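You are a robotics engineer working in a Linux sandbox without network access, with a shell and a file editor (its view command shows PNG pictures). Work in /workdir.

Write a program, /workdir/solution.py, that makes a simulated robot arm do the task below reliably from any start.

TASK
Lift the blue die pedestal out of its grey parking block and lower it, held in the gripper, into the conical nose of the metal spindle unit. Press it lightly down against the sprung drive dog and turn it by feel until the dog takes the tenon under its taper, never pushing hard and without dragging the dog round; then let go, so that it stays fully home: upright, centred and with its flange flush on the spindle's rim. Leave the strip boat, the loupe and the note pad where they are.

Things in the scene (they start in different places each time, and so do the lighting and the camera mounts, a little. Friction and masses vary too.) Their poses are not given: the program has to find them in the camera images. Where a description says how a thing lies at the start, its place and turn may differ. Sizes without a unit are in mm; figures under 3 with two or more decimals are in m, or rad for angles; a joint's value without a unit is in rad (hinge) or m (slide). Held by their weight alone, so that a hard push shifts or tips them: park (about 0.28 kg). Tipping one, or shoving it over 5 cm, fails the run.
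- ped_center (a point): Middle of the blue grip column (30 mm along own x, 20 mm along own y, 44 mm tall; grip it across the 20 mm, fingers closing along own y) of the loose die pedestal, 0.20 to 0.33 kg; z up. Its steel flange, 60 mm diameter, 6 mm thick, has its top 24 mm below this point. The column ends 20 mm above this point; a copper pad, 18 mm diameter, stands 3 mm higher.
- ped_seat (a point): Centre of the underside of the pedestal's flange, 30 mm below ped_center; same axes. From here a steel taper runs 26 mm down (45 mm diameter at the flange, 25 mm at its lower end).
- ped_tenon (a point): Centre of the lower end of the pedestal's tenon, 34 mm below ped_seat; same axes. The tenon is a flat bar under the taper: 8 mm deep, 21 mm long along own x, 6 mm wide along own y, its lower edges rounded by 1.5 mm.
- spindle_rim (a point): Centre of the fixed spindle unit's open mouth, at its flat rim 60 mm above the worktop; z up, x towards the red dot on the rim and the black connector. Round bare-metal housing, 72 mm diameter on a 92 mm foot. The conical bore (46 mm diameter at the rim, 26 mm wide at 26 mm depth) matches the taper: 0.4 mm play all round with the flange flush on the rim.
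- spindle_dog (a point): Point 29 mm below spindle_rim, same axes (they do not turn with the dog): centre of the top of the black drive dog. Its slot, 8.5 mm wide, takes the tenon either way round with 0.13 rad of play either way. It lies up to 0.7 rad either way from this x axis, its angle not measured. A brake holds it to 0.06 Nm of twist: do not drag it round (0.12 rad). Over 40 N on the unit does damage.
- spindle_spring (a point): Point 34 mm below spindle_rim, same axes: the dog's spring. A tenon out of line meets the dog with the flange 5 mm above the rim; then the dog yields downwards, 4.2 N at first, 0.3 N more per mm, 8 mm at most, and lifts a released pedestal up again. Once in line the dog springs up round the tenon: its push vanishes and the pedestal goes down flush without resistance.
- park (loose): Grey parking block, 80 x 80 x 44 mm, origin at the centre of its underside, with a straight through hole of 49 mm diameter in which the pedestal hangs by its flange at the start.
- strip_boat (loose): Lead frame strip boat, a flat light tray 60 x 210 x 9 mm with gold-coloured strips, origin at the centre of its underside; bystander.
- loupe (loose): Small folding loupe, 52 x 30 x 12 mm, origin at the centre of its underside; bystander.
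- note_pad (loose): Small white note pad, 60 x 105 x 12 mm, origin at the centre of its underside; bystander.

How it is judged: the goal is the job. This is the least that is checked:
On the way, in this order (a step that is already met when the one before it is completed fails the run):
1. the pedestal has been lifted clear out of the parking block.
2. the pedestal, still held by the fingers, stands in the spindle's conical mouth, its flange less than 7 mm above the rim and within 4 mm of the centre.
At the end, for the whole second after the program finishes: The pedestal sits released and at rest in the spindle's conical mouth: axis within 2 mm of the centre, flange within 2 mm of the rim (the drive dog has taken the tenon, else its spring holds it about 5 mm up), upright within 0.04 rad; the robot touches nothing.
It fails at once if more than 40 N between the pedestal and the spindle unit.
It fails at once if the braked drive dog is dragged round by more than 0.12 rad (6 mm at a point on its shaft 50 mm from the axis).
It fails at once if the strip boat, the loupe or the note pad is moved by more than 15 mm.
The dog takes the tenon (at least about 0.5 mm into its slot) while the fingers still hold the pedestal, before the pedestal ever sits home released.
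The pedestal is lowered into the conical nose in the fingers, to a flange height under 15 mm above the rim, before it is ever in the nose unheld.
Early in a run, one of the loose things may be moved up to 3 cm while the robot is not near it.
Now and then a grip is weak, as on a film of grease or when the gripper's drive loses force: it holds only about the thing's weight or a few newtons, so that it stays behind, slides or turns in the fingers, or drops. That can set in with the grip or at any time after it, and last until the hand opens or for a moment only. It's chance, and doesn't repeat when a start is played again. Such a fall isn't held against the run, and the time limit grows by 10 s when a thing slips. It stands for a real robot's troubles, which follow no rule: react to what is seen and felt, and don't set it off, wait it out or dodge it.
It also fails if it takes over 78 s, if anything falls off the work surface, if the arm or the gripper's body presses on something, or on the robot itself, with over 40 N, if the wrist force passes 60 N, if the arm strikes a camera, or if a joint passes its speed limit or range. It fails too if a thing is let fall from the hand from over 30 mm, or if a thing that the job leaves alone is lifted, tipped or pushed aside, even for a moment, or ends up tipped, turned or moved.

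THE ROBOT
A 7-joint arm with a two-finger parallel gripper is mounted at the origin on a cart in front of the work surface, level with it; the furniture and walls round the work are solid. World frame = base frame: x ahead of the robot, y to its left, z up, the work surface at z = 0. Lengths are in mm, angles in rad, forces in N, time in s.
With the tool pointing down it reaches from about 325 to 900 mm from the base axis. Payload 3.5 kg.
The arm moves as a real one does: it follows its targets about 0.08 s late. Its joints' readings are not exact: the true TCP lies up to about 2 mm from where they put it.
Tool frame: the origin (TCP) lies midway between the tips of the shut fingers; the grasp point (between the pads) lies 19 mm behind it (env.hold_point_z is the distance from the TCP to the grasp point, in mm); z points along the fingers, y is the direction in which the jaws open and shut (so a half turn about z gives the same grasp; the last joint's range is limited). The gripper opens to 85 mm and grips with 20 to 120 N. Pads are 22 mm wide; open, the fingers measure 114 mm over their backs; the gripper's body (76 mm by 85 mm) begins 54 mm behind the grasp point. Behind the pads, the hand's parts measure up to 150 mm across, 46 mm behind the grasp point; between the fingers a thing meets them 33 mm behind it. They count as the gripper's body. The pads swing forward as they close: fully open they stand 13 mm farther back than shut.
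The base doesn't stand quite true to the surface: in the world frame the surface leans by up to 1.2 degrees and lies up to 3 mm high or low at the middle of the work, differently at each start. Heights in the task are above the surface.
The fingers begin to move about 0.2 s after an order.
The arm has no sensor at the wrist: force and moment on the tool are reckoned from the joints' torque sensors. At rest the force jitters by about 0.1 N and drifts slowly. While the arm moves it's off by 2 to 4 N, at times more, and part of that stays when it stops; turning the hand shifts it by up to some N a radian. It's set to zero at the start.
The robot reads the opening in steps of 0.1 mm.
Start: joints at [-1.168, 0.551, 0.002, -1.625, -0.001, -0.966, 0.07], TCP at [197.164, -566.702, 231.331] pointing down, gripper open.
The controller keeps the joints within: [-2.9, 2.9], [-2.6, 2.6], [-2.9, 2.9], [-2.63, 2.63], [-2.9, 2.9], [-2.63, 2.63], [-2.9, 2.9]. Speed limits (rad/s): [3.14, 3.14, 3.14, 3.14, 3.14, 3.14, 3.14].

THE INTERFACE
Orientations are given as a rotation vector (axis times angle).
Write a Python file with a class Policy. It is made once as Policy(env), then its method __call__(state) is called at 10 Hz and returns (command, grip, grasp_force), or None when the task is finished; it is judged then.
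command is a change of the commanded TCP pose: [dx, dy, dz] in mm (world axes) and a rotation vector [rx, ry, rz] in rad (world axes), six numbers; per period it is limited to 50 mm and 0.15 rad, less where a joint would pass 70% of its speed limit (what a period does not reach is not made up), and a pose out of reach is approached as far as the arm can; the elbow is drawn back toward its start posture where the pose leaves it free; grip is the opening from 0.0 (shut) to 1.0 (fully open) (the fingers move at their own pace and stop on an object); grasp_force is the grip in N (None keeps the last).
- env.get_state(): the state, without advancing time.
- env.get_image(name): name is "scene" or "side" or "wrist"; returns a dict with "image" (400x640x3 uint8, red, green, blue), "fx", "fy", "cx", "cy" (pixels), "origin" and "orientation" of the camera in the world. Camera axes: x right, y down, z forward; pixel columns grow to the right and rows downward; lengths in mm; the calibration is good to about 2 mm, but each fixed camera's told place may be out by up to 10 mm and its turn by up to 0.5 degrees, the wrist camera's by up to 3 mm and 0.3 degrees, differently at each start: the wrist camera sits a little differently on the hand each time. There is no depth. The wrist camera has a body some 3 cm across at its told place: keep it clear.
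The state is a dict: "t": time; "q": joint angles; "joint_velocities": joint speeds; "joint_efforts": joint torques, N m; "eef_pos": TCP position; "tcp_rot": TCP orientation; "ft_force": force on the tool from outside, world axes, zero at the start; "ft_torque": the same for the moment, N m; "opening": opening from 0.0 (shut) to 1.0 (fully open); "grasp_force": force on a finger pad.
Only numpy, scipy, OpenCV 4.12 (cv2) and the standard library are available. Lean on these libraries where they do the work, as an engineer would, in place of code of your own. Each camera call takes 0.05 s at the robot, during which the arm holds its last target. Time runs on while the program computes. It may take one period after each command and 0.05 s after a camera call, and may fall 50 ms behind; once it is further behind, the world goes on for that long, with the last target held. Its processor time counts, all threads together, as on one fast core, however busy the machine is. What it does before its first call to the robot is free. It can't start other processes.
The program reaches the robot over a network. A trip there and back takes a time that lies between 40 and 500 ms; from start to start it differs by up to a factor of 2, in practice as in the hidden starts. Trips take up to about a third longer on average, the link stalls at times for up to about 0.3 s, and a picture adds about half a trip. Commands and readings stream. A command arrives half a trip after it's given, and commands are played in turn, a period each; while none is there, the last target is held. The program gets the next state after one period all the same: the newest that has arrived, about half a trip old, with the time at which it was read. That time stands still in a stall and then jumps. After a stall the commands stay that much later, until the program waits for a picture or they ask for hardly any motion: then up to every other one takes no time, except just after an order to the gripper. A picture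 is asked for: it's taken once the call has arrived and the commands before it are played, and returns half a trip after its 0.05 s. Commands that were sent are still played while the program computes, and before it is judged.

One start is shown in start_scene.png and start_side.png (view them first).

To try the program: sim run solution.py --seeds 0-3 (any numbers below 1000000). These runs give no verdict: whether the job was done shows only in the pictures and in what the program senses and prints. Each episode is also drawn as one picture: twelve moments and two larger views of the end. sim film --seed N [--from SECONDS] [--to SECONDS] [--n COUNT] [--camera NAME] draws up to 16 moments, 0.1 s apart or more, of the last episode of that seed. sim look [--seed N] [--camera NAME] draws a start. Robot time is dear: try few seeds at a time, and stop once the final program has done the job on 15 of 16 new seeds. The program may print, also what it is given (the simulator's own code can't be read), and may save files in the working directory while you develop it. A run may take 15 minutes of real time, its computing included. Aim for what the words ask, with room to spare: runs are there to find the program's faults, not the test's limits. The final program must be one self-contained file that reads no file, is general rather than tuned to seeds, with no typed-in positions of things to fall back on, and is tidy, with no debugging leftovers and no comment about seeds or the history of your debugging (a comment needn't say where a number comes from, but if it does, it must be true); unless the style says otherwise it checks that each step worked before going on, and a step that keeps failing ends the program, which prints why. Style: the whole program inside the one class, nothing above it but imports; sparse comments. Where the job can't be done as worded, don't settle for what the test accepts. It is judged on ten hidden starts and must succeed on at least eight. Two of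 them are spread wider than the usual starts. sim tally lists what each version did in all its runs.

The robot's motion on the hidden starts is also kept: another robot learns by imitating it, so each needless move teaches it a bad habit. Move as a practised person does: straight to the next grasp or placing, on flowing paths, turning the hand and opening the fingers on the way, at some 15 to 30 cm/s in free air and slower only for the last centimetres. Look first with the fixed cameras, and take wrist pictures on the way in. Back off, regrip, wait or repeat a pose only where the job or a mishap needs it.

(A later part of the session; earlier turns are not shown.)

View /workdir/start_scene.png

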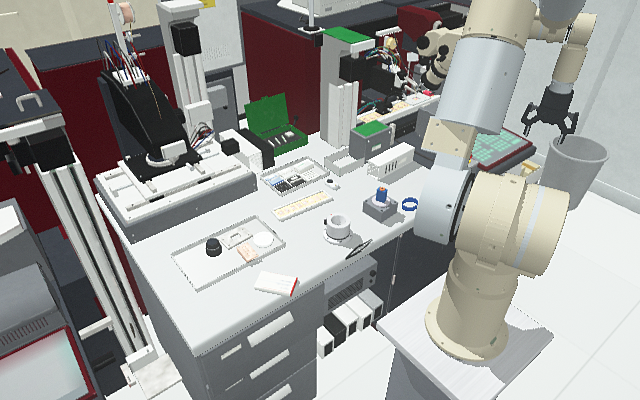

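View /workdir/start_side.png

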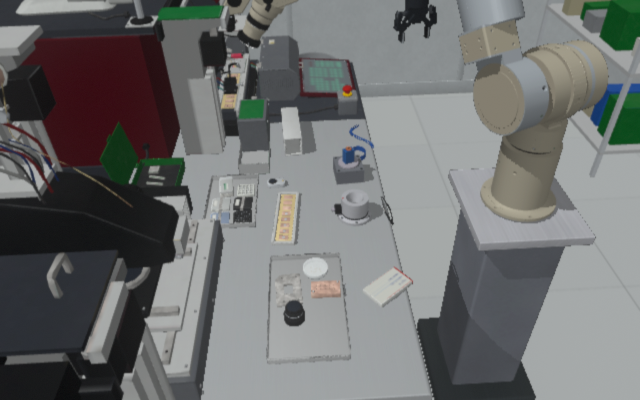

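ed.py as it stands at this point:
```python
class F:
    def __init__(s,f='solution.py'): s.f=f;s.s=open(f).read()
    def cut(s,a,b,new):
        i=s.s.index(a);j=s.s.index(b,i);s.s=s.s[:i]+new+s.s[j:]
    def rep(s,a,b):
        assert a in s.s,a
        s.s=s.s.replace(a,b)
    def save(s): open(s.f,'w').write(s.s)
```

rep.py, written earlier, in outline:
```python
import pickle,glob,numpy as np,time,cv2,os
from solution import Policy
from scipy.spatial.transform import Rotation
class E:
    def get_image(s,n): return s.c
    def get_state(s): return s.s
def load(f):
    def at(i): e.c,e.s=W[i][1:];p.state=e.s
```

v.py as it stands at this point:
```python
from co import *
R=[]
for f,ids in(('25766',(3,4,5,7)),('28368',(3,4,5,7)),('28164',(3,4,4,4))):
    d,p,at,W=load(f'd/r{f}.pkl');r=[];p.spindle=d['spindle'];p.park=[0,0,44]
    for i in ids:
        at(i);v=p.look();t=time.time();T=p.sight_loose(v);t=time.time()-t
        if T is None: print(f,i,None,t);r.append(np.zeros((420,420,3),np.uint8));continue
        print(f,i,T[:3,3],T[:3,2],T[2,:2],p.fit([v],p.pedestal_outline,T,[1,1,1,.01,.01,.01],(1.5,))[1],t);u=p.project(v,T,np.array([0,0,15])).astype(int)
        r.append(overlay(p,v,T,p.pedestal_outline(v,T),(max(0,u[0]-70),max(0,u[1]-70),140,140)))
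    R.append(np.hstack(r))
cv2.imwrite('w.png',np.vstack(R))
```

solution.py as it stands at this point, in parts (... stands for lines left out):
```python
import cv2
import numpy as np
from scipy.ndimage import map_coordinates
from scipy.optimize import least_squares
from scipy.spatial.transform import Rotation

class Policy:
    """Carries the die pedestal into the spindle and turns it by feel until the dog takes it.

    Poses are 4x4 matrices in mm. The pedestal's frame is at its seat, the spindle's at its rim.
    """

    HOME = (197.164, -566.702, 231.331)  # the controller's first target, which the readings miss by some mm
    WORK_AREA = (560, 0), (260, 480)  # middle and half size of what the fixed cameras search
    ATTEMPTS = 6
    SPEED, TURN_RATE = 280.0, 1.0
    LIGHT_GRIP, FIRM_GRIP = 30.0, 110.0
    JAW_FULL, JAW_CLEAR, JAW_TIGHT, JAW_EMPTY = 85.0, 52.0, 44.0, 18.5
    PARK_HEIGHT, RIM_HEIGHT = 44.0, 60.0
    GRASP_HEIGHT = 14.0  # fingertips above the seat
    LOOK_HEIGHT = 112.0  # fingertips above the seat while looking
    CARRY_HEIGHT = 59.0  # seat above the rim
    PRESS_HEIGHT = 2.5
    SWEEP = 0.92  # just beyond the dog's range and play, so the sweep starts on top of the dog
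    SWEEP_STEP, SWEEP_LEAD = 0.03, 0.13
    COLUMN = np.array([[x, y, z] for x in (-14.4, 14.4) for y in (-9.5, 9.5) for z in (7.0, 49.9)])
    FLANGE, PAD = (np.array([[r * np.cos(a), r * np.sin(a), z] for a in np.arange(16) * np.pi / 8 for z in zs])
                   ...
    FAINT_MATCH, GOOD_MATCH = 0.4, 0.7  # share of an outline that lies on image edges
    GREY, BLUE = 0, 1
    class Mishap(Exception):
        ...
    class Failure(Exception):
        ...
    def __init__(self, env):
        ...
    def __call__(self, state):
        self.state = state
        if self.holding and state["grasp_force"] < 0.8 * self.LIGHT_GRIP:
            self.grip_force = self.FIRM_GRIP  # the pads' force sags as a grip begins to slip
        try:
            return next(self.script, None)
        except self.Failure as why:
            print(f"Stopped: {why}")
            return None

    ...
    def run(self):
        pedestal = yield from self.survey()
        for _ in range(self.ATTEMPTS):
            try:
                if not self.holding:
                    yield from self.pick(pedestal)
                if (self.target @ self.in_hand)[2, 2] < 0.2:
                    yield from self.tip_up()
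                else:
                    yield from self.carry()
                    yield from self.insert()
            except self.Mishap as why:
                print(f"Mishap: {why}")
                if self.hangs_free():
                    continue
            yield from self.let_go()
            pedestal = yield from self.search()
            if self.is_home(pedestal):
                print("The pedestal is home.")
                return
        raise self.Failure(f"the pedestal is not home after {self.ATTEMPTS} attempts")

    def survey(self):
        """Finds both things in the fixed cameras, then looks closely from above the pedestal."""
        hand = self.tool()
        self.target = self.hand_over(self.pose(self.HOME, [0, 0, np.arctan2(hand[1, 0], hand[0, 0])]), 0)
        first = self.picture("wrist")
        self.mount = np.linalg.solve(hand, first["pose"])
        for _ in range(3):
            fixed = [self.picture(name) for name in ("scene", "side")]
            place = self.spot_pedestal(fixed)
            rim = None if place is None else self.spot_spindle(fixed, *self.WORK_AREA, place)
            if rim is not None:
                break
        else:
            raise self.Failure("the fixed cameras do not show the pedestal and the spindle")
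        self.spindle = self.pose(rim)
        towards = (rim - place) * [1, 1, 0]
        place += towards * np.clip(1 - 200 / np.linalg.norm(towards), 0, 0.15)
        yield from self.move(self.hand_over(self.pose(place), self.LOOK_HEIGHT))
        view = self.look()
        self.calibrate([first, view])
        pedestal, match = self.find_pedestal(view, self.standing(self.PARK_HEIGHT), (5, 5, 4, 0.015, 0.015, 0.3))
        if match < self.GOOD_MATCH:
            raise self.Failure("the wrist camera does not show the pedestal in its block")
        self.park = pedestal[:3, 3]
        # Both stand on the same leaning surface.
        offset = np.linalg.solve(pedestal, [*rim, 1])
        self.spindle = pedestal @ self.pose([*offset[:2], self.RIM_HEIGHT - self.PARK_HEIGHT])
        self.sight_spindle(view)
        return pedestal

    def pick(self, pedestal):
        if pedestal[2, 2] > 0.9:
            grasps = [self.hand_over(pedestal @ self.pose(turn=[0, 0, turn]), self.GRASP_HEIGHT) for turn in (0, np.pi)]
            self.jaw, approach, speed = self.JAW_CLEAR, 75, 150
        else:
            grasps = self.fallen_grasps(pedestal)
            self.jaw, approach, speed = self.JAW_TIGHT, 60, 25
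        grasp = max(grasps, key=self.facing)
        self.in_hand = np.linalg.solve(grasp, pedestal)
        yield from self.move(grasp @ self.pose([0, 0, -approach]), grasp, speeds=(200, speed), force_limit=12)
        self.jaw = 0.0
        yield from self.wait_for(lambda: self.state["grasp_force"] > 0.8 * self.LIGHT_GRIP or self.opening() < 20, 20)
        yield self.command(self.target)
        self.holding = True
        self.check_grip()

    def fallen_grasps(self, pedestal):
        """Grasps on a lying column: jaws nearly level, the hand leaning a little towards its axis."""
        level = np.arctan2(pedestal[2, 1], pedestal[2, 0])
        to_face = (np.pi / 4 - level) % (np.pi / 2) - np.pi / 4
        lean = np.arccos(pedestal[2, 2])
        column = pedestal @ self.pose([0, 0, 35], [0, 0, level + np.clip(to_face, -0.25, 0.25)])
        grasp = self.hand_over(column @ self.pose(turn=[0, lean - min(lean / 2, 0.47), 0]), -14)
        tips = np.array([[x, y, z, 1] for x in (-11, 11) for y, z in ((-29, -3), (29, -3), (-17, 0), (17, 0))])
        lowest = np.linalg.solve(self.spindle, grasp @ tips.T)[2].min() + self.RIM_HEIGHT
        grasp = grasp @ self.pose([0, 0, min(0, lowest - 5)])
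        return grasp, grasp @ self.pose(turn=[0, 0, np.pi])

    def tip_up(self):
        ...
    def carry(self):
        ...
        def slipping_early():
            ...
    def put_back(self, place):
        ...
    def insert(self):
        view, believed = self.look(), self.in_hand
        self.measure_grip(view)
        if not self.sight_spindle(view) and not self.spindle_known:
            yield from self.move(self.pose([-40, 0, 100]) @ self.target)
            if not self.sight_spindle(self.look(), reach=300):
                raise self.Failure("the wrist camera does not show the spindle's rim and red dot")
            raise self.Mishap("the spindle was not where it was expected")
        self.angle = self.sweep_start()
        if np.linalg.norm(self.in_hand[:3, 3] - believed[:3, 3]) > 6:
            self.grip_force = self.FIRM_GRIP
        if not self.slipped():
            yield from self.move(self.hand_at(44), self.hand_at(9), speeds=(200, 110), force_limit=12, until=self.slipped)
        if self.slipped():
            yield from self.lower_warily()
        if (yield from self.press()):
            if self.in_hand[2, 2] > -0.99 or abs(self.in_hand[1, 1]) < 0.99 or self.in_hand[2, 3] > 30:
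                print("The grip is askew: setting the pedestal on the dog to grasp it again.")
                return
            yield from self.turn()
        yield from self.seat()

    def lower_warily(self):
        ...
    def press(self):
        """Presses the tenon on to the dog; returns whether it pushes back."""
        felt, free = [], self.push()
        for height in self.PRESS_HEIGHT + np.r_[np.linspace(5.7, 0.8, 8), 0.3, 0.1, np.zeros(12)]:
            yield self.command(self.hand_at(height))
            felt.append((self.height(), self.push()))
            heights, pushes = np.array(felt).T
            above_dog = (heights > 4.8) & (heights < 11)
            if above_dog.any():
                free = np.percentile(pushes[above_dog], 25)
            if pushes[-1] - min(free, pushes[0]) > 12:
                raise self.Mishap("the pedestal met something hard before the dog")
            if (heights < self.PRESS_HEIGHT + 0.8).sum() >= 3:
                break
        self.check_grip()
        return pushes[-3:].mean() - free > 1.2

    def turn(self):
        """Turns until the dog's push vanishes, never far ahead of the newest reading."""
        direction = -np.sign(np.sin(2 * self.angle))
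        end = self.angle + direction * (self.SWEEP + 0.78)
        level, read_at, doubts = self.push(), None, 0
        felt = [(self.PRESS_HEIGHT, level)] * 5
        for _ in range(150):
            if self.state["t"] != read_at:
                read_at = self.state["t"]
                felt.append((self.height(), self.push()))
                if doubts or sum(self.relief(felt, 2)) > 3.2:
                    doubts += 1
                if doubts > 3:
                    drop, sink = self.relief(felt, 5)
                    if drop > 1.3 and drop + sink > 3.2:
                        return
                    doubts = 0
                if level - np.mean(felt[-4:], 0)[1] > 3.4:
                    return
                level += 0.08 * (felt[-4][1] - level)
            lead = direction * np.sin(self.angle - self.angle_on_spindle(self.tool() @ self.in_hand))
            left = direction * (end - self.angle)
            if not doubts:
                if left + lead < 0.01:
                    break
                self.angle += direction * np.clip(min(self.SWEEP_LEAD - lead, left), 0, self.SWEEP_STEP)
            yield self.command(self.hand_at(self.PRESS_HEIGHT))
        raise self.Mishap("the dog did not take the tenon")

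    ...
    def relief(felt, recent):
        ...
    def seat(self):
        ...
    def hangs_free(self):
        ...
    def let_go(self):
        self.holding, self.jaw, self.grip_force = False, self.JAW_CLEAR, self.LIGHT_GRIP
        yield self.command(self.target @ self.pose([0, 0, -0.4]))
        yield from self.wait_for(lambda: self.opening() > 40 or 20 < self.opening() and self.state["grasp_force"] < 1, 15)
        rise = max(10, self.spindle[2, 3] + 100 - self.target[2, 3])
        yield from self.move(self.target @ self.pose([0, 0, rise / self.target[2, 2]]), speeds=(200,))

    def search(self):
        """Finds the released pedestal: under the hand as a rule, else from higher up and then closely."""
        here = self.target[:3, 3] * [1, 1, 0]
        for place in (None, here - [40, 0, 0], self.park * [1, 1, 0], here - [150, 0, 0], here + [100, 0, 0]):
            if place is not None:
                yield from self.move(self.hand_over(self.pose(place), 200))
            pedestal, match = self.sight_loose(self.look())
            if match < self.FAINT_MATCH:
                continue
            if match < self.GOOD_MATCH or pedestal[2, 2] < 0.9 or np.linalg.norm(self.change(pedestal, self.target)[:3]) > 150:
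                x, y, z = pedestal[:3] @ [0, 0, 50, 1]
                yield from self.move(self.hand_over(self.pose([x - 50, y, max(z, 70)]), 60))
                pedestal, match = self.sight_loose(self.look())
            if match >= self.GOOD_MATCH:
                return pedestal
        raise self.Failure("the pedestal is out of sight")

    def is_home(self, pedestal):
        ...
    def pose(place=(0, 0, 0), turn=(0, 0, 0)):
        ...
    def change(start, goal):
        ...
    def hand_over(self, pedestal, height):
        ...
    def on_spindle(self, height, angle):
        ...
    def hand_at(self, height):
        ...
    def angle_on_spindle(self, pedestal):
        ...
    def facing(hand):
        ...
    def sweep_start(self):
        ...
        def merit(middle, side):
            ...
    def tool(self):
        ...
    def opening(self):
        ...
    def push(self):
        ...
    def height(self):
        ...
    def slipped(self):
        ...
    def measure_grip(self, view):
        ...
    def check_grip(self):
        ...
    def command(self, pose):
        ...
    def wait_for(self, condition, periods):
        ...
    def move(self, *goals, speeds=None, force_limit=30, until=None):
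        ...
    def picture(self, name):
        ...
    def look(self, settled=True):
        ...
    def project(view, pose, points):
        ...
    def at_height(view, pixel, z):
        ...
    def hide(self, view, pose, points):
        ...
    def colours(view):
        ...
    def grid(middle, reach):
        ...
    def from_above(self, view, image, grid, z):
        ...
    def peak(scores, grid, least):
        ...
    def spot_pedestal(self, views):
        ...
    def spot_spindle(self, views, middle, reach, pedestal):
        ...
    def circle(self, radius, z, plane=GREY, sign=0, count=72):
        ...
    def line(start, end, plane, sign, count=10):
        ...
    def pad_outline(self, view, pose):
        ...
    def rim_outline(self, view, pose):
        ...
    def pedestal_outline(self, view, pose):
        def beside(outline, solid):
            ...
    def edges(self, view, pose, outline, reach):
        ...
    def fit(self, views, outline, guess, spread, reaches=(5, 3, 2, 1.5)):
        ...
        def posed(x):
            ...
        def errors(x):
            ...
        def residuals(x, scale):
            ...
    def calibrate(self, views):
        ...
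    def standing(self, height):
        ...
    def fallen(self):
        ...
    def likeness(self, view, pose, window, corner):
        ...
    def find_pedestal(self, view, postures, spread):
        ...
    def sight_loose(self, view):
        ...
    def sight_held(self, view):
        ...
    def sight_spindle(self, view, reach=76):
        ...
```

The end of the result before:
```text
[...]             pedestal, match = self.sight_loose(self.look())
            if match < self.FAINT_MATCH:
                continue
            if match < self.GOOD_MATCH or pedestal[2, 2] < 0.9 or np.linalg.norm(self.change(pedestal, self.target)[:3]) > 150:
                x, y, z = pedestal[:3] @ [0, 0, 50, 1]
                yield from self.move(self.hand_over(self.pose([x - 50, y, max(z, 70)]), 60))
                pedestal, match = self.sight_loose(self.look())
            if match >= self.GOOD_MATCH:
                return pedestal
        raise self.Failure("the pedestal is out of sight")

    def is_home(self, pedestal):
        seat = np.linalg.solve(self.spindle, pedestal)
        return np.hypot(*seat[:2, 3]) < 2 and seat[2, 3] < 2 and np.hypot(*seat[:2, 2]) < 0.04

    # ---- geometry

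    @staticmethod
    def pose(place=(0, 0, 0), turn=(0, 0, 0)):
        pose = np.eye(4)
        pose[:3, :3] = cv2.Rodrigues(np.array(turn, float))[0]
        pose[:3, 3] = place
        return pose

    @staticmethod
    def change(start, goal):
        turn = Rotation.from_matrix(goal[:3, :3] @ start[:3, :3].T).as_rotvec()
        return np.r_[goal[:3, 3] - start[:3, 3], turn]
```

```bash
cd /workdir; python3 - <<'E'
from ed import F
f=F()
f.rep("    HOME = (197.164, -566.702, 231.331)  # the controller's first target, which the readings miss by some mm","    START_TCP = (197.164, -566.702, 231.331)  # the controller's first target; the first readings miss it by some mm")
f.rep('''        self.target = self.hand_over(self.pose(self.HOME, [0, 0, np.arctan2(hand[1, 0], hand[0, 0])]), 0)''','''        self.target = self.hand_over(self.pose(self.START_TCP, [0, 0, np.arctan2(hand[1, 0], hand[0, 0])]), 0)''')
f.rep("except self.Failure as why:","except (self.Failure, self.Mishap) as why:")
f.rep('''        if (yield from self.press()):
''','''        free, pressed = yield from self.press()
        if pressed - free > 1.2:
''')
f.rep("yield from self.turn()","yield from self.turn(free, pressed)")
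f.rep("returns whether it pushes back.","returns the force readings before and after.")
f.rep("return pushes[-3:].mean() - free > 1.2","return free, pushes[-3:].mean()")
f.cut("    def turn(","            lead = direction",'''    def turn(self, free, pressed):
        """Turns until the dog's push vanishes, never far ahead of the newest reading."""
        direction = -np.sign(np.sin(2 * self.angle))
        end = self.angle + direction * (self.SWEEP + 0.78)
        felt, read_at, held_still = [(self.PRESS_HEIGHT, pressed)] * 5, None, 0
        for _ in range(150):
            if self.state["t"] != read_at:
                read_at = self.state["t"]
                felt.append((self.height(), self.push()))
                lately = np.mean(felt[-4:], 0)[1]
                if held_still or sum(self.relief(felt, 2)) > 3.2 or pressed - lately > 3:
                    held_still += 1
                else:
                    pressed += 0.08 * (felt[-4][1] - pressed)
                if held_still == 4:
                    drop, sink = self.relief(felt, 5)
                    if drop > 2 and drop + sink > 4.8 or pressed - lately > 3.5:
                        return
                    if drop + sink < 2.8 and pressed - lately < 2:
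                        held_still = 0
                elif held_still == 9:
                    # Turning a taken dog would drag it: go on only if its push is plainly still there.
                    if lately < max(free + 2.5, pressed - 1.8):
                        return
                    held_still = 0
''')
f.rep("            if not doubts:","            if not held_still:")
f.rep('''            grasps = [self.hand_over(pedestal @ self.pose(turn=[0, 0, turn]), self.GRASP_HEIGHT) for turn in (0, np.pi)]
            self.jaw, approach, speed = self.JAW_CLEAR, 75, 150
        else:
            grasps = self.fallen_grasps(pedestal)
            self.jaw, approach, speed = self.JAW_TIGHT, 60, 25
        grasp = max(grasps, key=self.facing)
''','''            grasp = self.hand_over(pedestal, self.GRASP_HEIGHT)
            self.jaw, approach, speed = self.JAW_CLEAR, 75, 150
        else:
            grasp = self.fallen_grasp(pedestal)
            self.jaw, approach, speed = self.JAW_TIGHT, 60, 25
        grasp = max(grasp, grasp @ self.pose(turn=[0, 0, np.pi]), key=self.facing)
''')
f.rep("def fallen_grasps(","def fallen_grasp(");f.rep('"""Grasps on a lying','"""A grasp on a lying')
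f.rep('''        grasp = grasp @ self.pose([0, 0, min(0, lowest - 5)])
        return grasp, grasp @ self.pose(turn=[0, 0, np.pi])''','''        return grasp @ self.pose([0, 0, min(0, lowest - 5)])''')
f.rep('''self.hand_at(9), speeds=(200, 110), force_limit=12, until=self.slipped)''','''self.hand_at(9), speeds=(200, 110),
                                 force_limit=12, until=self.slipped)''')
f.rep("lambda: self.opening() > 40 or 20 < self.opening() and self.state[\"grasp_force\"] < 1, 15","lambda: self.opening() > 20 and self.state[\"grasp_force\"] < 1, 20")
f.rep("lambda: self.state[\"grasp_force\"] > 0.8 * self.LIGHT_GRIP or self.opening() < 20, 20","lambda: self.state[\"grasp_force\"] > 15 or self.opening() < 20, 20")
f.rep('''            if match < self.GOOD_MATCH or pedestal[2, 2] < 0.9 or np.linalg.norm(self.change(pedestal, self.target)[:3]) > 150:
''','''            far = np.linalg.norm(pedestal[:3, 3] - self.target[:3, 3]) > 150
            if far or match < self.GOOD_MATCH or pedestal[2, 2] < 0.9:
''')
f.save()
E
awk 'length>120{print FNR": "$0}' solution.py; sed -n '/def hand_over/,$p' solution.py
```

```text
359:             halfway, start = (self.on_spindle(0, angle) @ np.linalg.inv(self.in_hand) for angle in (middle, middle + side))
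533:                     score += cv2.filter2D(part(edge).astype(np.float32), -1, part(kernel), borderType=cv2.BORDER_CONSTANT)
647:                 for lean in (0.5, 1.0, 1.55, 1.9) for heading in np.arange(0, 6.2, 0.35) for roll in np.arange(0, 3, 0.52)]
725:         redness = map_coordinates(red - 1.6 * np.maximum(green, blue), self.project(view, spindle, band).T[::-1], order=1)
    def hand_over(self, pedestal, height):
        return pedestal @ self.pose([0, 0, height], [np.pi, 0, 0])

    def on_spindle(self, height, angle):
        return self.spindle @ self.pose([0, 0, height], [0, 0, angle])

    def hand_at(self, height):
        return self.on_spindle(height, self.angle) @ np.linalg.inv(self.in_hand)

    def angle_on_spindle(self, pedestal):
        x, y, _ = self.spindle[:3, :3].T @ pedestal[:3, 0]
        return np.arctan2(y, x)

    @staticmethod
    def facing(hand):
        """1 where the hand faces away from the base, with its last joint in mid range."""
        return hand[:2, 0] @ hand[:2, 3] / np.linalg.norm(hand[:2, 3])

    def sweep_start(self):
        """The handiest end of the sweep; the tenon fits either way round."""
        def merit(middle, side):
            halfway, start = (self.on_spindle(0, angle) @ np.linalg.inv(self.in_hand) for angle in (middle, middle + side))
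            return 2 * self.facing(halfway) + start[:3, 0] @ self.target[:3, 0]

        return sum(max(((middle, side) for middle in (0, np.pi) for side in (-self.SWEEP, self.SWEEP)),
                       key=lambda end: merit(*end)))

    # ---- senses and motion

    def tool(self):
        return self.pose(self.state["eef_pos"], self.state["tcp_rot"])

    def opening(self):
        return self.state["opening"] * self.JAW_FULL

    def push(self):
        return self.state["ft_force"][2]

    def height(self):
        return np.linalg.solve(self.spindle, self.tool() @ self.in_hand)[2, 3]

    def slipped(self):
        return self.grip_force > self.LIGHT_GRIP

    def measure_grip(self, view):
        self.check_grip()
        if not self.sight_held(view):
            raise self.Mishap("the pedestal is not to be seen in the fingers")

    def check_grip(self):
        if self.holding and self.opening() < self.JAW_EMPTY:
            raise self.Mishap("the pedestal is not between the fingers")

    def command(self, pose):
        step = self.change(self.target, pose)
        self.target = pose
        return step, self.jaw / self.JAW_FULL, self.grip_force

    def wait_for(self, condition, periods):
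        for _ in range(periods):
            yield self.command(self.target)
            if condition():
                return
        raise self.Failure("the gripper does not follow its order")

    def move(self, *goals, speeds=None, force_limit=30, until=None):
        """Flows through the goals: each leg speeds up while the one before it slows down."""
        start, before = self.target, self.state["ft_force"]
        ramp = np.hanning(8)[1:-1]
        legs, begin = [], 0
        for origin, goal, speed in zip((start, *goals), goals, speeds or [self.SPEED] * len(goals)):
            change = self.change(origin, goal)
            seconds = max(np.linalg.norm(change[:3]) / speed, np.linalg.norm(change[3:]) / self.TURN_RATE)
            periods = int(10 * seconds) + 1
            progress = np.convolve(np.ones(periods), ramp).cumsum()
            legs.append((change, np.r_[np.zeros(begin), progress / progress[-1]]))
            begin += periods + 1
        for i in range(len(legs[-1][1])):
            pose = start.copy()
            for change, progress in legs:
                part = change * progress[min(i, len(progress) - 1)]
                pose[:3, :3] = self.pose(turn=part[3:])[:3, :3] @ pose[:3, :3]
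                pose[:3, 3] += part[:3]
            yield self.command(pose)
            self.check_grip()
            if np.linalg.norm(self.state["ft_force"] - before) > force_limit:
                yield self.command(self.tool())
                raise self.Mishap("the hand met something on its way")
            if until is not None and until():
                return

    # ---- pictures

    def picture(self, name):
        shot = self.env.get_image(name)
        rgb = shot["image"].astype(np.float32)
        sample = rgb[::8, ::8].reshape(-1, 3)
        white = np.median(sample[sample.sum(1) >= np.median(sample.sum(1))], 0)
        rgb *= white.mean() / white
        planes = [rgb.mean(2), rgb[..., 2] - rgb[..., 0]]
        return {
            "pose": self.pose(shot["origin"], shot["orientation"]),
            "focal": np.array([shot["fx"], shot["fy"]]),
            "centre": np.array([shot["cx"], shot["cy"]]),
            "rgb": rgb,
            "planes": np.stack([cv2.GaussianBlur(plane, (0, 0), 0.6) for plane in planes]),
            "clear": np.ones(rgb.shape[:2], np.uint8),
        }

    def look(self, settled=True):
        """A wrist picture with the fingers masked."""
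        view = self.picture("wrist")
        self.state = self.env.get_state()
        if settled and np.linalg.norm(self.change(self.target, self.tool())[:3]) > 1.5:
            self.target = self.tool()  # the controller has cut a motion short
        view["tool"] = view["pose"] @ np.linalg.inv(self.mount)
        view["pose"] = view["pose"] @ self.mount_fix
        if self.opening() < 80:
            gap, tip = self.opening() / 2, -13 * (self.opening() / self.JAW_FULL) ** 2
            for side, inner in ((1, gap + 0.5), (-1, gap + 10)):
                for xs, ys, zs in (((-12, 11), (inner, gap + 14), (-40, 0)), ((-20, 14), (inner, 70), (-70, -38))):
                    box = [[x, side * y, tip + z] for x in xs for y in ys for z in zs]
                    self.hide(view, view["tool"], np.array(box))
        return view

    @staticmethod
    def project(view, pose, points):
        seen = np.linalg.solve(view["pose"], pose)
        points = points @ seen[:3, :3].T + seen[:3, 3]
        return points[..., :2] / points[..., 2:] * view["focal"] + view["centre"]

    @staticmethod
    def at_height(view, pixel, z):
        ray = view["pose"][:3, :3] @ [*((pixel - view["centre"]) / view["focal"]), 1]
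        eye = view["pose"][:3, 3]
        return eye + ray * (z - eye[2]) / ray[2]

    def hide(self, view, pose, points):
        hull = cv2.convexHull(np.rint(self.project(view, pose, points)).astype(np.int32))
        cv2.fillConvexPoly(view["clear"], hull, 0)

    @staticmethod
    def colours(view):
        """Masks of the blue and the copper pixels."""
        red, green, blue = cv2.split(view["rgb"])
        return (blue - red > 7 + 0.18 * blue), (red - blue > 8 + 0.25 * red) & (red > 1.2 * green)

    # ---- coarse search on a 2 mm grid over the surface

    @staticmethod
    def grid(middle, reach):
        axes = [np.arange(m - r, m + r, 2.0) for m, r in zip(middle, reach)]
        return np.dstack(np.meshgrid(*axes, [0.0], indexing="ij"))

    def from_above(self, view, image, grid, z):
        pixels = self.project(view, self.pose([0, 0, z]), grid).astype(np.float32)
        return cv2.remap(image.astype(np.float32), pixels, None, cv2.INTER_LINEAR)

    @staticmethod
    def peak(scores, grid, least):
        """Where the cameras' scores agree, allowing for the errors of their told poses."""
        slack = np.ones((13, 13) if len(scores) > 1 else (1, 1), np.uint8)
        total = np.mean([cv2.dilate(score, slack) for score in scores], 0)
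        if total.max() < least:
            return None
        near = np.linalg.norm(grid - grid.reshape(-1, 3)[total.argmax()], axis=2) < 25
        tops = [np.where(near, score, -1) for score in scores]
        return np.average([grid.reshape(-1, 3)[top.argmax()] for top in tops], 0,
                          [max(top.max(), 1e-3) for top in tops])

    def spot_pedestal(self, views):
        grid, scores = self.grid(*self.WORK_AREA), []
        for view in views:
            blue = self.colours(view)[0]
            column = np.mean([self.from_above(view, blue, grid, z) for z in (58, 68, 78)], 0)
            pad = np.clip(self.from_above(view, -view["planes"][self.BLUE], grid, 97) / 40, 0, 1)
            scores.append(cv2.blur(column * (0.2 + pad), (3, 3)))
        place = self.peak(scores, grid, 0.35)
        return None if place is None else place + [0, 0, self.PARK_HEIGHT]

    def spot_spindle(self, views, middle, reach, pedestal):
        """Correlates edge directions with the rim's circles and the near halves of the foot's."""
        grid, scores = self.grid(middle, reach), []
        steps = np.arange(-26, 27) * 2.0
        offsets = steps[:, None] + 1j * steps + 1e-9
        for view in views:
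            near = (offsets / complex(*(view["pose"][:2, 3] - middle))).real > 0
            brightness, score = np.log(view["rgb"].mean(2) + 20), 0
            for z, radii, shown in ((self.RIM_HEIGHT, (23, 36), 1), (12, (36,), near), (5, (46,), near)):
                image = cv2.GaussianBlur(self.from_above(view, brightness, grid, z), (0, 0), 0.8)
                slope = cv2.Sobel(image, -1, 0, 1) + 1j * cv2.Sobel(image, -1, 1, 0)
                edge = slope ** 2 / (abs(slope) ** 2 + 0.03 ** 2) * self.from_above(view, view["clear"], grid, z)
                rings = [shown * np.exp(-((abs(offsets) - radius) / 1.5) ** 2 / 2) for radius in radii]
                kernel = sum(ring / ring.sum() for ring in rings) * (offsets / abs(offsets)) ** 2 / 4
                for part in (np.real, np.imag):
                    score += cv2.filter2D(part(edge).astype(np.float32), -1, part(kernel), borderType=cv2.BORDER_CONSTANT)
            scores.append(score * (np.linalg.norm(grid[..., :2] - pedestal[:2], axis=2) > 70))
        place = self.peak(scores, grid, 0.25)
        return None if place is None else place + [0, 0, self.RIM_HEIGHT]

    # ---- outlines: rows of point, tangent, image plane and sign of the step (0 for either)

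    def circle(self, radius, z, plane=GREY, sign=0, count=72):
        angles = np.arange(count) * 2 * np.pi / count
        cos, sin, one = np.cos(angles), np.sin(angles), np.ones(count)
        return np.c_[radius * cos, radius * sin, z * one, -sin, cos, 0 * one, plane * one, sign * one]

    @staticmethod
    def line(start, end, plane, sign, count=10):
        along = np.subtract(end, start)
        points = start + np.linspace(0.15, 0.85, count)[:, None] * along
        return np.c_[points, np.tile([*along / np.linalg.norm(along), plane, sign], (count, 1))]

    def pad_outline(self, view, pose):
        """The visible edges of the fully open finger pads, in the tool frame."""
        lines = []
        for s in (1, -1):
            lines += [self.line([8.9, 49 * s, -9.6], [8.9, 42.5 * s, -9.6], self.GREY, s, 6),
                      self.line([8, 42.9 * s, -9.6], [-8, 42.9 * s, -9.6], self.GREY, s),
                      self.line([-11.7, 42.9 * s, -16], [-11.7, 42.9 * s, -45], self.GREY, s),
                      self.line([10.5, 44.3 * s, -16], [10.5, 44.3 * s, -50], self.GREY, -s),
                      self.line([10.5, 49.3 * s, -28], [10.5, 49.3 * s, -50], self.GREY, s)]
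        return np.vstack(lines)

    def rim_outline(self, view, pose):
        return np.vstack([self.circle(23.2, 1), self.circle(35.8, 1, count=90)])

    def pedestal_outline(self, view, pose):
        def beside(outline, solid):
            hull = cv2.convexHull(self.project(view, pose, solid).astype(np.float32))
            pixels = self.project(view, pose, outline[:, :3]).tolist()
            return outline[[cv2.pointPolygonTest(hull, pixel, False) < 0 for pixel in pixels]]

        eye = np.linalg.solve(pose, view["pose"][:, 3])
        corners = self.project(view, pose, self.COLUMN).astype(np.float32)
        hull = self.COLUMN[cv2.convexHull(corners, clockwise=True, returnPoints=False).ravel()]
        column = np.vstack([self.line(a, b, self.BLUE, -1) for a, b in zip(hull, np.roll(hull, -1, 0))])
        if eye[2] < 3:
            taper = np.vstack([self.circle(24, 0), self.circle(14, -27)])[:, :3]
            return np.vstack([beside(column, self.FLANGE * 1.05), beside(self.circle(29.5, 0), taper)])
        flange = self.circle(29.5, 6)
        if pose[2, 2] > 0.9:
            flange[flange[:, :2] @ eye[:2] > 29.5 * 50, 7] = -1  # where its darker side shows
        pad = self.circle(8.7, 53.2, self.BLUE, 1, 30)
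        pad[pad[:, :2] @ eye[:2] > 8.7 ** 2, 2] = 50.7  # on the near side its foot borders the blue
        return np.vstack([column, beside(flange, self.COLUMN * 1.12), pad if eye[2] > 100 else pad[:0]])

    # ---- fine measurement

    def edges(self, view, pose, outline, reach):
        """Image edges within reach pixels of the outline: points, pixels, normals, number sought."""
        pixels = self.project(view, pose, outline[:, :3])
        clear = map_coordinates(view["clear"], pixels.T[::-1], order=0) > 0
        outline, pixels = outline[clear], pixels[clear]
        along = self.project(view, pose, outline[:, :3] + 0.1 * outline[:, 3:6]) - pixels
        along /= np.linalg.norm(along, axis=1, keepdims=True)
        normals = np.c_[-along[:, 1], along[:, 0]]
        steps = np.arange(-reach - 1, reach + 1.1, 0.5)
        probes = (pixels[:, None, None] + steps[:, None, None] * normals[:, None, None]
                  + np.array([[-1], [0], [1]]) * along[:, None, None])
        plane = np.broadcast_to(outline[:, 6, None, None], probes.shape[:3])
        profile = map_coordinates(view["planes"], [plane, probes[..., 1], probes[..., 0]],
                                  order=1, mode="nearest").mean(2)
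        slope = profile[:, 2:] - profile[:, :-2]
        slope = np.where(outline[:, 7:] == 0, abs(slope), slope * outline[:, 7:])
        left, middle, right = slope[:, :-2], slope[:, 1:-1], slope[:, 2:]
        noise = np.where(outline[:, 6:7] == self.GREY, 1.5, 5.0)
        peaks = (middle >= left) & (middle > right) & (middle > noise)
        score = peaks * np.minimum(middle, 8 * noise) * np.exp(-0.7 * (steps[2:-2] / reach) ** 2)
        shift = steps[2:-2] + 0.25 * (left - right) / np.minimum(left - 2 * middle + right, -1e-6)
        pixels = pixels + np.take_along_axis(shift, score.argmax(1)[:, None], 1) * normals
        found = peaks.any(1)
        return outline[found, :3], pixels[found], normals[found], len(outline)

    def fit(self, views, outline, guess, spread, reaches=(5, 3, 2, 1.5)):
        """Refines a pose on image edges; returns it and the share of the outline that matches."""
        def posed(x):
            return guess @ self.pose(*np.split(x * spread, 2))

        def errors(x):
            pose = posed(x)
            return np.concatenate([((self.project(view, pose, points) - pixels) * normals).sum(1)
                                   for view, (points, pixels, normals, _) in zip(views, matches)])

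        def residuals(x, scale):
            error = errors(x) / scale
            return np.r_[np.sign(error) * np.sqrt(np.log1p(error ** 2)) * scale / 0.4, x]

        x = np.zeros(6)
        for reach in reaches:
            matches = [self.edges(view, posed(x), outline(view, posed(x)), reach) for view in views]
            x = least_squares(residuals, x, method="lm", xtol=1e-3, ftol=1e-3, args=(reach / 4,)).x
        return posed(x), (abs(errors(x)) < 0.8).sum() / max(80, sum(match[3] for match in matches))

    def calibrate(self, views):
        """Corrects the wrist camera's told place on the hand by where the open pads appear."""
        on_hand = [dict(view, pose=self.mount) for view in views]
        shift, match = self.fit(on_hand, self.pad_outline, np.eye(4), [2, 2, 2, 0.002, 0.002, 0.002], (8, 5, 3, 1.5))
        if match < 0.5:
            raise self.Failure("the wrist camera does not show the finger pads")
        self.mount_fix = np.linalg.solve(shift @ self.mount, self.mount)
        for view in views:
            view["pose"] = view["pose"] @ self.mount_fix

    def standing(self, height):
        return [self.pose([0, 0, height], [0, 0, turn]) for turn in np.arange(0, np.pi, 0.13)]

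    def fallen(self):
        return [self.pose([0, 0, 28], [0, 0, heading]) @ self.pose(turn=[0, lean, 0]) @ self.pose(turn=[0, 0, roll])
                for lean in (0.5, 1.0, 1.55, 1.9) for heading in np.arange(0, 6.2, 0.35) for roll in np.arange(0, 3, 0.52)]

    def likeness(self, view, pose, window, corner):
        """How well the pedestal's blue (1) and copper (2) parts, drawn at a pose, cover a window's."""
        parts = [(self.FLANGE, 0), (self.COLUMN, 1), (self.PAD, 2)]
        eye = np.linalg.solve(pose, view["pose"][:, 3])[2]
        order = (0, 1, 2) if eye > 50 else (2, 0, 1) if eye > 6 else (2, 1, 0)
        drawn = np.zeros_like(window)
        for points, colour in (parts[i] for i in order):
            pixels = np.rint(self.project(view, pose, points) - corner).astype(np.int32)
            cv2.fillConvexPoly(drawn, cv2.convexHull(pixels), colour)
        return np.count_nonzero(drawn & window) / max(1, np.count_nonzero(drawn | window))

    def find_pedestal(self, view, postures, spread):
        """Pins each posture (a turn and a height) to each copper or blue patch, and refines the best."""
        blue, copper = self.colours(view)
        coded = np.pad((blue + 2 * copper).astype(np.uint8), 80)
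        best, best_match = None, 0.0
        for mask, anchor, least in ((copper, 53, 50), (blue, 31, 250)):
            _, _, boxes, centres = cv2.connectedComponentsWithStats(mask.astype(np.uint8))
            trials = []
            for centre in centres[1:][boxes[1:, cv2.CC_STAT_AREA] >= least]:
                left, top = centre.astype(int)
                window = coded[top:top + 160, left:left + 160]
                if (window == 1).sum() < 100 or (window == 2).sum() < 10:
                    continue
                for posture in postures:
                    guess, point = posture.copy(), posture[:3] @ [0, 0, anchor, 1]
                    guess[:3, 3] += self.at_height(view, centre, point[2]) - point
                    trials.append((self.likeness(view, guess, window, (left - 80, top - 80)), guess))
            for _, guess in sorted(trials, key=lambda trial: -trial[0])[:8]:
                pose, match = self.fit([view], self.pedestal_outline, guess, spread)
                if match > 0.85:
                    return pose, match
                if match > best_match:
                    best, best_match = pose, match
        return best, best_match

    def sight_loose(self, view):
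        standing = self.standing(self.spindle[2, 3] + 2) + self.standing(self.park[2])
        pedestal, match = self.find_pedestal(view, standing, (5, 5, 4, 0.04, 0.04, 0.3))
        if match < self.GOOD_MATCH:
            pedestal, match = max((pedestal, match), self.find_pedestal(view, self.fallen(), (8, 8, 8, 0.2, 0.2, 0.3)),
                                  key=lambda found: found[1])
        if match and np.linalg.solve(self.spindle, pedestal)[2, 3] < 12 - self.RIM_HEIGHT:
            return pedestal, min(match, self.FAINT_MATCH)  # sunk into the surface
        return pedestal, match

    def sight_held(self, view):
        """Measures how the pedestal sits in the fingers, and masks it in the view."""
        expected = view["tool"] @ self.in_hand
        pedestal, match = self.fit([view], self.pedestal_outline, expected, [2, 0.5, 3, 0.005, 0.02, 0.01])
        if match < self.GOOD_MATCH:
            pivot = view["tool"] @ self.pose([0, 0, -19])
            postures = [pivot @ self.pose([0, 0, slide], [0, swing, 0]) @ np.linalg.solve(pivot, expected)
                        @ self.pose(turn=[0, 0, roll])
                        for slide in (-8, 0, 8, 16, 24, 32) for swing in np.linspace(-0.6, 0.6, 7)
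                        for roll in np.linspace(-0.6, 0.6, 5)]
            pedestal, match = self.find_pedestal(view, postures, (4, 4, 4, 0.1, 0.1, 0.15))
            if match < 0.6 or np.linalg.norm(pedestal[:3] @ [0, 0, 30, 1] - pivot[:3, 3]) > 50:
                return False
        self.in_hand = np.linalg.solve(view["tool"], pedestal)
        self.hide(view, pedestal, self.FLANGE * 1.08)
        self.hide(view, pedestal, self.COLUMN)
        return True

    def sight_spindle(self, view, reach=76):
        guess = self.spindle.copy()
        if not self.spindle_known:
            place = self.spot_spindle([view], guess[:2, 3], (reach, reach), self.park)
            if place is None:
                return False
            guess[:3, 3] = self.at_height(view, self.project(view, np.eye(4), place), guess[2, 3])
        spindle, match = self.fit([view], self.rim_outline, guess, [3, 3, 1.5, 0.003, 0.003, 1e-3])
        if match < 0.5:
            return False
        band = np.vstack([self.circle(radius, 1, count=360)[:, :3] for radius in (31, 32, 33)])
        red, green, blue = cv2.split(view["rgb"])
        redness = map_coordinates(red - 1.6 * np.maximum(green, blue), self.project(view, spindle, band).T[::-1], order=1)
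        dot = redness > max(20, 0.4 * redness.max())
        if dot.any():
            spindle = spindle @ self.pose(turn=[0, 0, np.arctan2(*band[dot, :2].mean(0)[::-1])])
        elif not self.spindle_known:
            return False
        self.spindle, self.spindle_known = spindle, True
        return True
```

```bash
cd /workdir; python3 - <<'E'
from ed import F
f=F()
f.rep('''        redness = map_coordinates(red - 1.6 * np.maximum(green, blue), self.project(view, spindle, band).T[::-1], order=1)
        dot = redness > max(20, 0.4 * redness.max())
''','''        pixels = self.project(view, spindle, band).T[::-1]
        redness = map_coordinates((red - np.maximum(green, blue)) * view["clear"], pixels, order=1)
        dot = (redness > max(30, 0.4 * redness.max())) & (np.linalg.norm(band - band[redness.argmax()], axis=1) < 5)
''')
f.rep('''            halfway, start = (self.on_spindle(0, angle) @ np.linalg.inv(self.in_hand) for angle in (middle, middle + side))
''','''            halfway, start = (self.on_spindle(0, middle + turn) @ np.linalg.inv(self.in_hand) for turn in (0, side))
''')
f.rep('''-1, part(kernel), borderType=cv2.BORDER_CONSTANT)''','''-1, part(kernel),
                                          borderType=cv2.BORDER_CONSTANT)''')
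f.rep('''1.55, 1.9) for heading in np.arange(0, 6.2, 0.35) for roll''','''1.55, 1.9) for heading in np.arange(0, 6.2, 0.35)
                for roll''')
f.rep('''            raise self.Failure("the wrist camera does not show the pedestal in its block")
''','''            pedestal = yield from self.search()
''')
f.rep("        self.spindle = self.pose(rim)\n","        self.spindle, self.park = self.pose(rim), place.copy()\n")
f.save()
E
cat > v.py <<'E'
from rep import *
for f in glob.glob('d/r*')+glob.glob('old/r*'):
    d,p,at,W=load(f);o=[]
    for i in (1,len(W)-2):
        at(i);v=p.look();p.spindle=d['spindle']@p.pose([5,5,0],[0,0,1]);p.spindle_known=False;p.park=np.array([0,0,0.])
        ok=p.sight_spindle(v);o.append(sh(np.linalg.solve(d['spindle'],p.spindle)) if ok else 'no')
    print(f,*o)
E
python3 v.py; mv d/r* old/; sim run dev.py --seeds 42-47 | grep -v 'drawn\|saved\|^    ped \[.*\] 0...$ \|held\|spindle T'
```

```text
d/r24747.pkl [-0.13  0.17 -0.7 ] [-0.03  0.08  0.82] [-0.19  0.14 -0.09] [ 0.03 -0.04  0.82]
d/r30121.pkl no no
d/r27856.pkl [-0.37  0.46 -0.85] [-0.    0.1   0.52] [-0.05  0.05 -0.04] [-0.01 -0.01  0.52]
d/r27138.pkl [ 0.34  0.21 -0.07] [0.02 0.06 0.77] [ 0.19  0.2  -0.13] [-0.01 -0.06 -1.23]
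d/r28461.pkl [-0.44  0.54 -1.15] [ 0.03  0.02 -0.93] [-0.02  0.03  0.04] [-0.03 -0.03 -0.36]
d/r27298.pkl [-0.47  0.57 -1.13] [-0.    0.01 -1.23] no
d/r28417.pkl [-0.72  0.2  -0.24] [ 0.08 -0.08 -0.11] [0.06 0.05 0.  ] [ 0.01 -0.05 -1.23]
d/r23448.pkl [-0.39  0.54 -0.25] [0.04 0.06 0.52] [-0.2   0.15 -0.06] [ 0.   -0.02  0.82]
d/r26883.pkl no no
d/r26770.pkl [-0.08  0.5  -0.23] [-0.01 -0.04  0.52] [-0.01  0.02  0.01] [0.04 0.02 0.7 ]
d/r27770.pkl [-0.67  0.23 -1.15] [ 0.13  0.17 -1.23] [ 0.1   0.07 -0.02] [-0.1   0.03 -0.79]
d/r26583.pkl [ 0.18  0.03 -1.32] [-0.11 -0.07  0.52] [-0.09  0.1  -0.01] [ 0.02 -0.03  0.7 ]
old/r27564.pkl [ 0.01  0.29 -1.66] [ 0.05 -0.01 -0.6 ] [ 0.15  0.16 -1.11] [-0.05 -0.   -0.71]
old/r29114.pkl [-0.02  0.2  -0.54] [-0.02 -0.06  1.71] no
old/r517_-179.pkl [ 0.13  0.56 -2.13] [ 0.01 -0.02 -0.36] [ 0.03  0.33 -1.41] [ 0.03 -0.05  0.33]
old/r28089.pkl no [-0.03  0.04 -0.39] [ 0.   -0.03 -0.6 ]
old/r28164.pkl no [ 0.09  0.08 -0.47] [ 0.04 -0.1  -0.36]
old/r477_60.pkl [-0.37  0.59 -1.81] [-0.04 -0.06  0.77] [-0.04  0.37 -1.59] [ 0.   -0.06  0.52]
old/r28368.pkl no [-0.01  0.09 -0.48] [ 0.01 -0.02  0.22]
old/r26346.pkl [ 0.3  -0.   -1.09] [-0.07  0.03  0.77] [ 0.19  0.19 -1.08] [-0.03 -0.06  0.  ]
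old/r447_-13.pkl [-0.5   0.56 -1.39] [-0.01 -0.12  0.82] [ 0.04  0.26 -1.45] [-0.02 -0.09  0.52]
old/r503_-207.pkl [ 0.23  0.29 -2.17] [-0.02 -0.05 -1.23] [ 0.47  0.03 -1.47] [-0.01 -0.01 -0.13]
old/r26566.pkl [-0.01  0.72 -1.29] [ 0.07  0.04 -0.45] [-0.21  0.15 -0.51] [ 0.    0.02 -0.36]
old/r496_103.pkl [ 0.33  0.02 -1.65] [-0.05 -0.    0.82] [ 0.32 -0.01 -1.43] [-0.12 -0.03  0.33]
old/r25766.pkl [-0.    0.21 -0.48] [0.06 0.08 0.52] [ 0.22  0.56 -0.71] [0.04 0.02 0.82]
old/r507_94.pkl [ 0.04 -0.4  -1.  ] [ 0.03 -0.16  0.52] [ 0.3  -0.05 -1.48] [-0.07 -0.06  0.01]
old/r490_51.pkl [ 0.03  0.27 -1.64] [-0.09 -0.12  1.03] [ 0.06  0.25 -1.58] [ 0.05 -0.02  0.22]
seed 42: ran (19.85 s, 0.29 s of it while the program computed)
  peaks (forces smoothed over 0.04 s; joint_speed as a share of its limit): {'wrist_N': 13.5, 'joint_speed': 0.37}
  printed:
    ped [437.65 186.91  44.39] [ 0.58 -1.36 28.69] 0.94
    press 7.5:-2.6 6.6:-1.9 5.9:-1.0 5.2:-1.0 4.5:1.5 4.2:1.9 3.4:2.7 2.9:2.6 2.7:2.0
    turn 0.92>0.52 [3.3, 3.4, 3.6, 2.1, 4.1, 2.0, 1.4, 1.5, 0.3, -1.9, -2.4, -2.3] dz [ -9  -3   6   3   2   1 -23 -27 -25] lat [-0.34  0.14] [ 1.58 -0.8 ]
    seat 2.2:-2.2 1.8:-2.7 1.5:-1.7 1.2:-2.0 0.8:-2.8 0.4:-2.2 0.2:-2.0 -0.1:-1.9 -0.2:-0.1
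    ped [ 540.96 -115.3    57.95] [ 0.85 -1.2  63.35] rel [ 0.8   0.06 -0.07] [ 0.41  0.11 52.12] 0.89
    The pedestal is home.
    survey@0.0 pick@5.3 carry@7.7 insert@9.9 press@11.8 turn@13.3 seat@15.0 let_go@16.3 search@17.9
seed 43: ran (19.87 s, 0.29 s of it while the program computed)
  peaks (forces smoothed over 0.04 s; joint_speed as a share of its limit): {'wrist_N': 13.98, 'joint_speed': 0.22}
  printed:
    ped [459.94  55.95  41.92] [  0.19   1.46 281.02] 0.95
    press 7.7:-1.4 6.8:-1.0 6.1:-1.6 5.3:-2.4 4.7:1.6 4.3:2.4 3.5:2.7 2.9:3.4 2.7:2.9
    turn 2.22>2.75 [2.7, 3.4, 3.1, 2.8, 0.8, 2.0, 1.5, 1.7, 3.9, -2.2, -2.3, -0.5] dz [  3  -2  -2   1   2   0 -34 -39 -28] lat [-0.1   0.21] [-3.7  -0.07]
    seat 2.8:-0.8 2.1:0.2 1.4:-1.3 0.9:-1.9 0.4:-3.1 0.2:-2.0 0.1:-2.4 -0.1:-2.1 -0.2:1.2
    ped [ 532.32 -161.86   60.63] [  0.25   1.01 295.07] rel [ 0.25  0.52 -0.41] [ -0.18  -0.27 274.68] 0.89
    The pedestal is home.
    survey@0.0 pick@5.1 carry@7.5 insert@9.3 press@11.2 turn@12.7 seat@15.0 let_go@16.3 search@17.9
seed 44: ran (21.67 s, 0.32 s of it while the program computed)
  peaks (forces smoothed over 0.04 s; joint_speed as a share of its limit): {'wrist_N': 11.1, 'joint_speed': 0.19}
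  printed:
    ped [500.06 112.73  37.95] [-1.69 -0.93 25.51] 0.97
    press 7.7:-1.7 6.8:-1.0 6.1:-2.7 5.3:-3.0 4.9:1.7 4.2:2.9 3.4:2.4 2.9:2.4 2.6:2.6
    turn -0.92>0.52 [2.4, 2.8, 1.3, 0.9, 0.9, 0.9, 2.8, 2.1, -0.4, -2.0, -1.6, -3.0] dz [ -1   2   0   3   3 -13 -22 -22 -19] lat [-0.26  0.22] [-2.72 -3.  ]
    seat 2.6:-2.1 2.8:-3.0 2.6:-3.6 2.0:-2.8 1.4:-2.0 0.9:-2.4 0.4:-2.2 0.2:-1.5 0.2:0.8
    ped [ 461.16 -208.39   58.84] [-2.19  0.62 80.31] rel [ 0.23 -0.28 -0.02] [-0.56  0.34 51.63] 0.94
    The pedestal is home.
    survey@0.0 pick@4.6 carry@7.1 insert@9.2 press@10.9 turn@12.3 seat@17.4 let_go@18.4 search@19.9
seed 45: ran (21.57 s, 0.29 s of it while the program computed)
  peaks (forces smoothed over 0.04 s; joint_speed as a share of its limit): {'wrist_N': 9.08, 'joint_speed': 0.34}
  printed:
    ped [550.17  88.07  42.92] [  -0.15   -0.   -311.02] 0.96
    press 7.5:-3.0 6.7:-2.2 5.9:-2.8 5.2:-2.4 4.6:1.0 4.1:1.3 3.4:0.9 2.9:1.1 2.6:1.5
    turn -2.22>2.71 [1.6, 1.6, 2.3, 2.2, 2.2, 1.1, 0.3, 2.1, 0.7, -2.2, -1.5, -2.3] dz [ -2  -1   0   1  -1  -2 -12 -37 -34] lat [-0.24  0.37] [-0.  -0.5]
    seat 2.3:-2.0 2.4:-1.7 1.9:-2.6 1.4:-2.1 0.8:-2.5 0.4:-2.1 0.2:-2.3 0.1:-2.4 0.0:0.3
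    ped [ 460.59 -224.89   59.24] [  0.53  -0.13 250.92] rel [ 0.09  0.11 -0.68] [  0.49  -0.09 270.76] 0.93
    The pedestal is home.
    survey@0.0 pick@4.7 carry@7.0 insert@9.3 press@11.0 turn@12.4 seat@17.2 let_go@18.3 search@19.8
seed 46: ran (20.38 s, 0.27 s of it while the program computed)
  peaks (forces smoothed over 0.04 s; joint_speed as a share of its limit): {'wrist_N': 7.24, 'joint_speed': 0.32}
  printed:
    ped [465.05 -42.29  40.37] [-1.41 -0.6  37.9 ] 0.95
    press 8.3:-1.9 7.3:-1.8 6.4:-1.9 5.8:-2.2 5.0:0.9 4.8:1.2 3.9:2.3 3.2:1.7 2.8:1.4
    turn 0.92>-0.52 [1.6, 3.3, 3.0, 3.5, 1.8, 3.6, 3.2, 3.5, 3.4, -2.1, -1.7, -1.0] dz [ -2  -1   0  -1  -2  -3 -22 -50 -43] lat [-0.31  0.35] [-0.81 -0.28]
    seat 2.1:-1.6 2.1:-0.9 2.3:-2.0 2.3:-2.1 1.7:-2.6 1.2:-2.5 0.7:-1.5 0.4:-1.5 0.4:0.4
    ped [ 560.77 -167.87   59.49] [  0.59   1.35 268.3 ] rel [ 0.6  -0.02  0.35] [  0.03   0.03 261.32] 0.89
    The pedestal is home.
    survey@0.0 pick@4.1 carry@6.6 insert@8.4 press@10.0 turn@11.3 seat@16.4 let_go@17.3 search@18.7
seed 47: ran (17.37 s, 0.28 s of it while the program computed)
  peaks (forces smoothed over 0.04 s; joint_speed as a share of its limit): {'wrist_N': 5.39, 'joint_speed': 0.33}
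  printed:
    ped [433.27  74.38  39.05] [-0.66  0.29 48.53] 0.97
    press 7.8:-3.5 6.9:-3.4 6.1:-2.9 5.4:-4.1 4.7:-3.5 4.2:1.3 3.6:1.2 3.0:0.7 2.7:0.9
    turn 0.92>0.68 [0.8, 1.0, 1.4, 0.4, 2.5, 1.9, 1.7, -2.5, -3.3, -1.8, -4.3] dz [  1   3  11   0  -7  -6 -30 -28 -20] lat [-0.11  0.1 ] [4.39 2.58]
    seat 2.3:-3.6 2.4:-3.9 2.3:-3.8 2.0:-3.2 1.3:-2.1 0.6:-2.1 0.3:-2.4 0.2:-2.6 -0.0:-1.0
    ped [488.41 -45.03  55.88] [-0.43  0.67 55.35] rel [ 0.05  0.1  -0.15] [ 0.21  0.32 68.1 ] 0.92
    The pedestal is home.
    survey@0.0 pick@4.7 carry@7.2 insert@8.8 press@10.4 turn@11.8 seat@12.9 let_go@14.1 search@15.6
6 run
```

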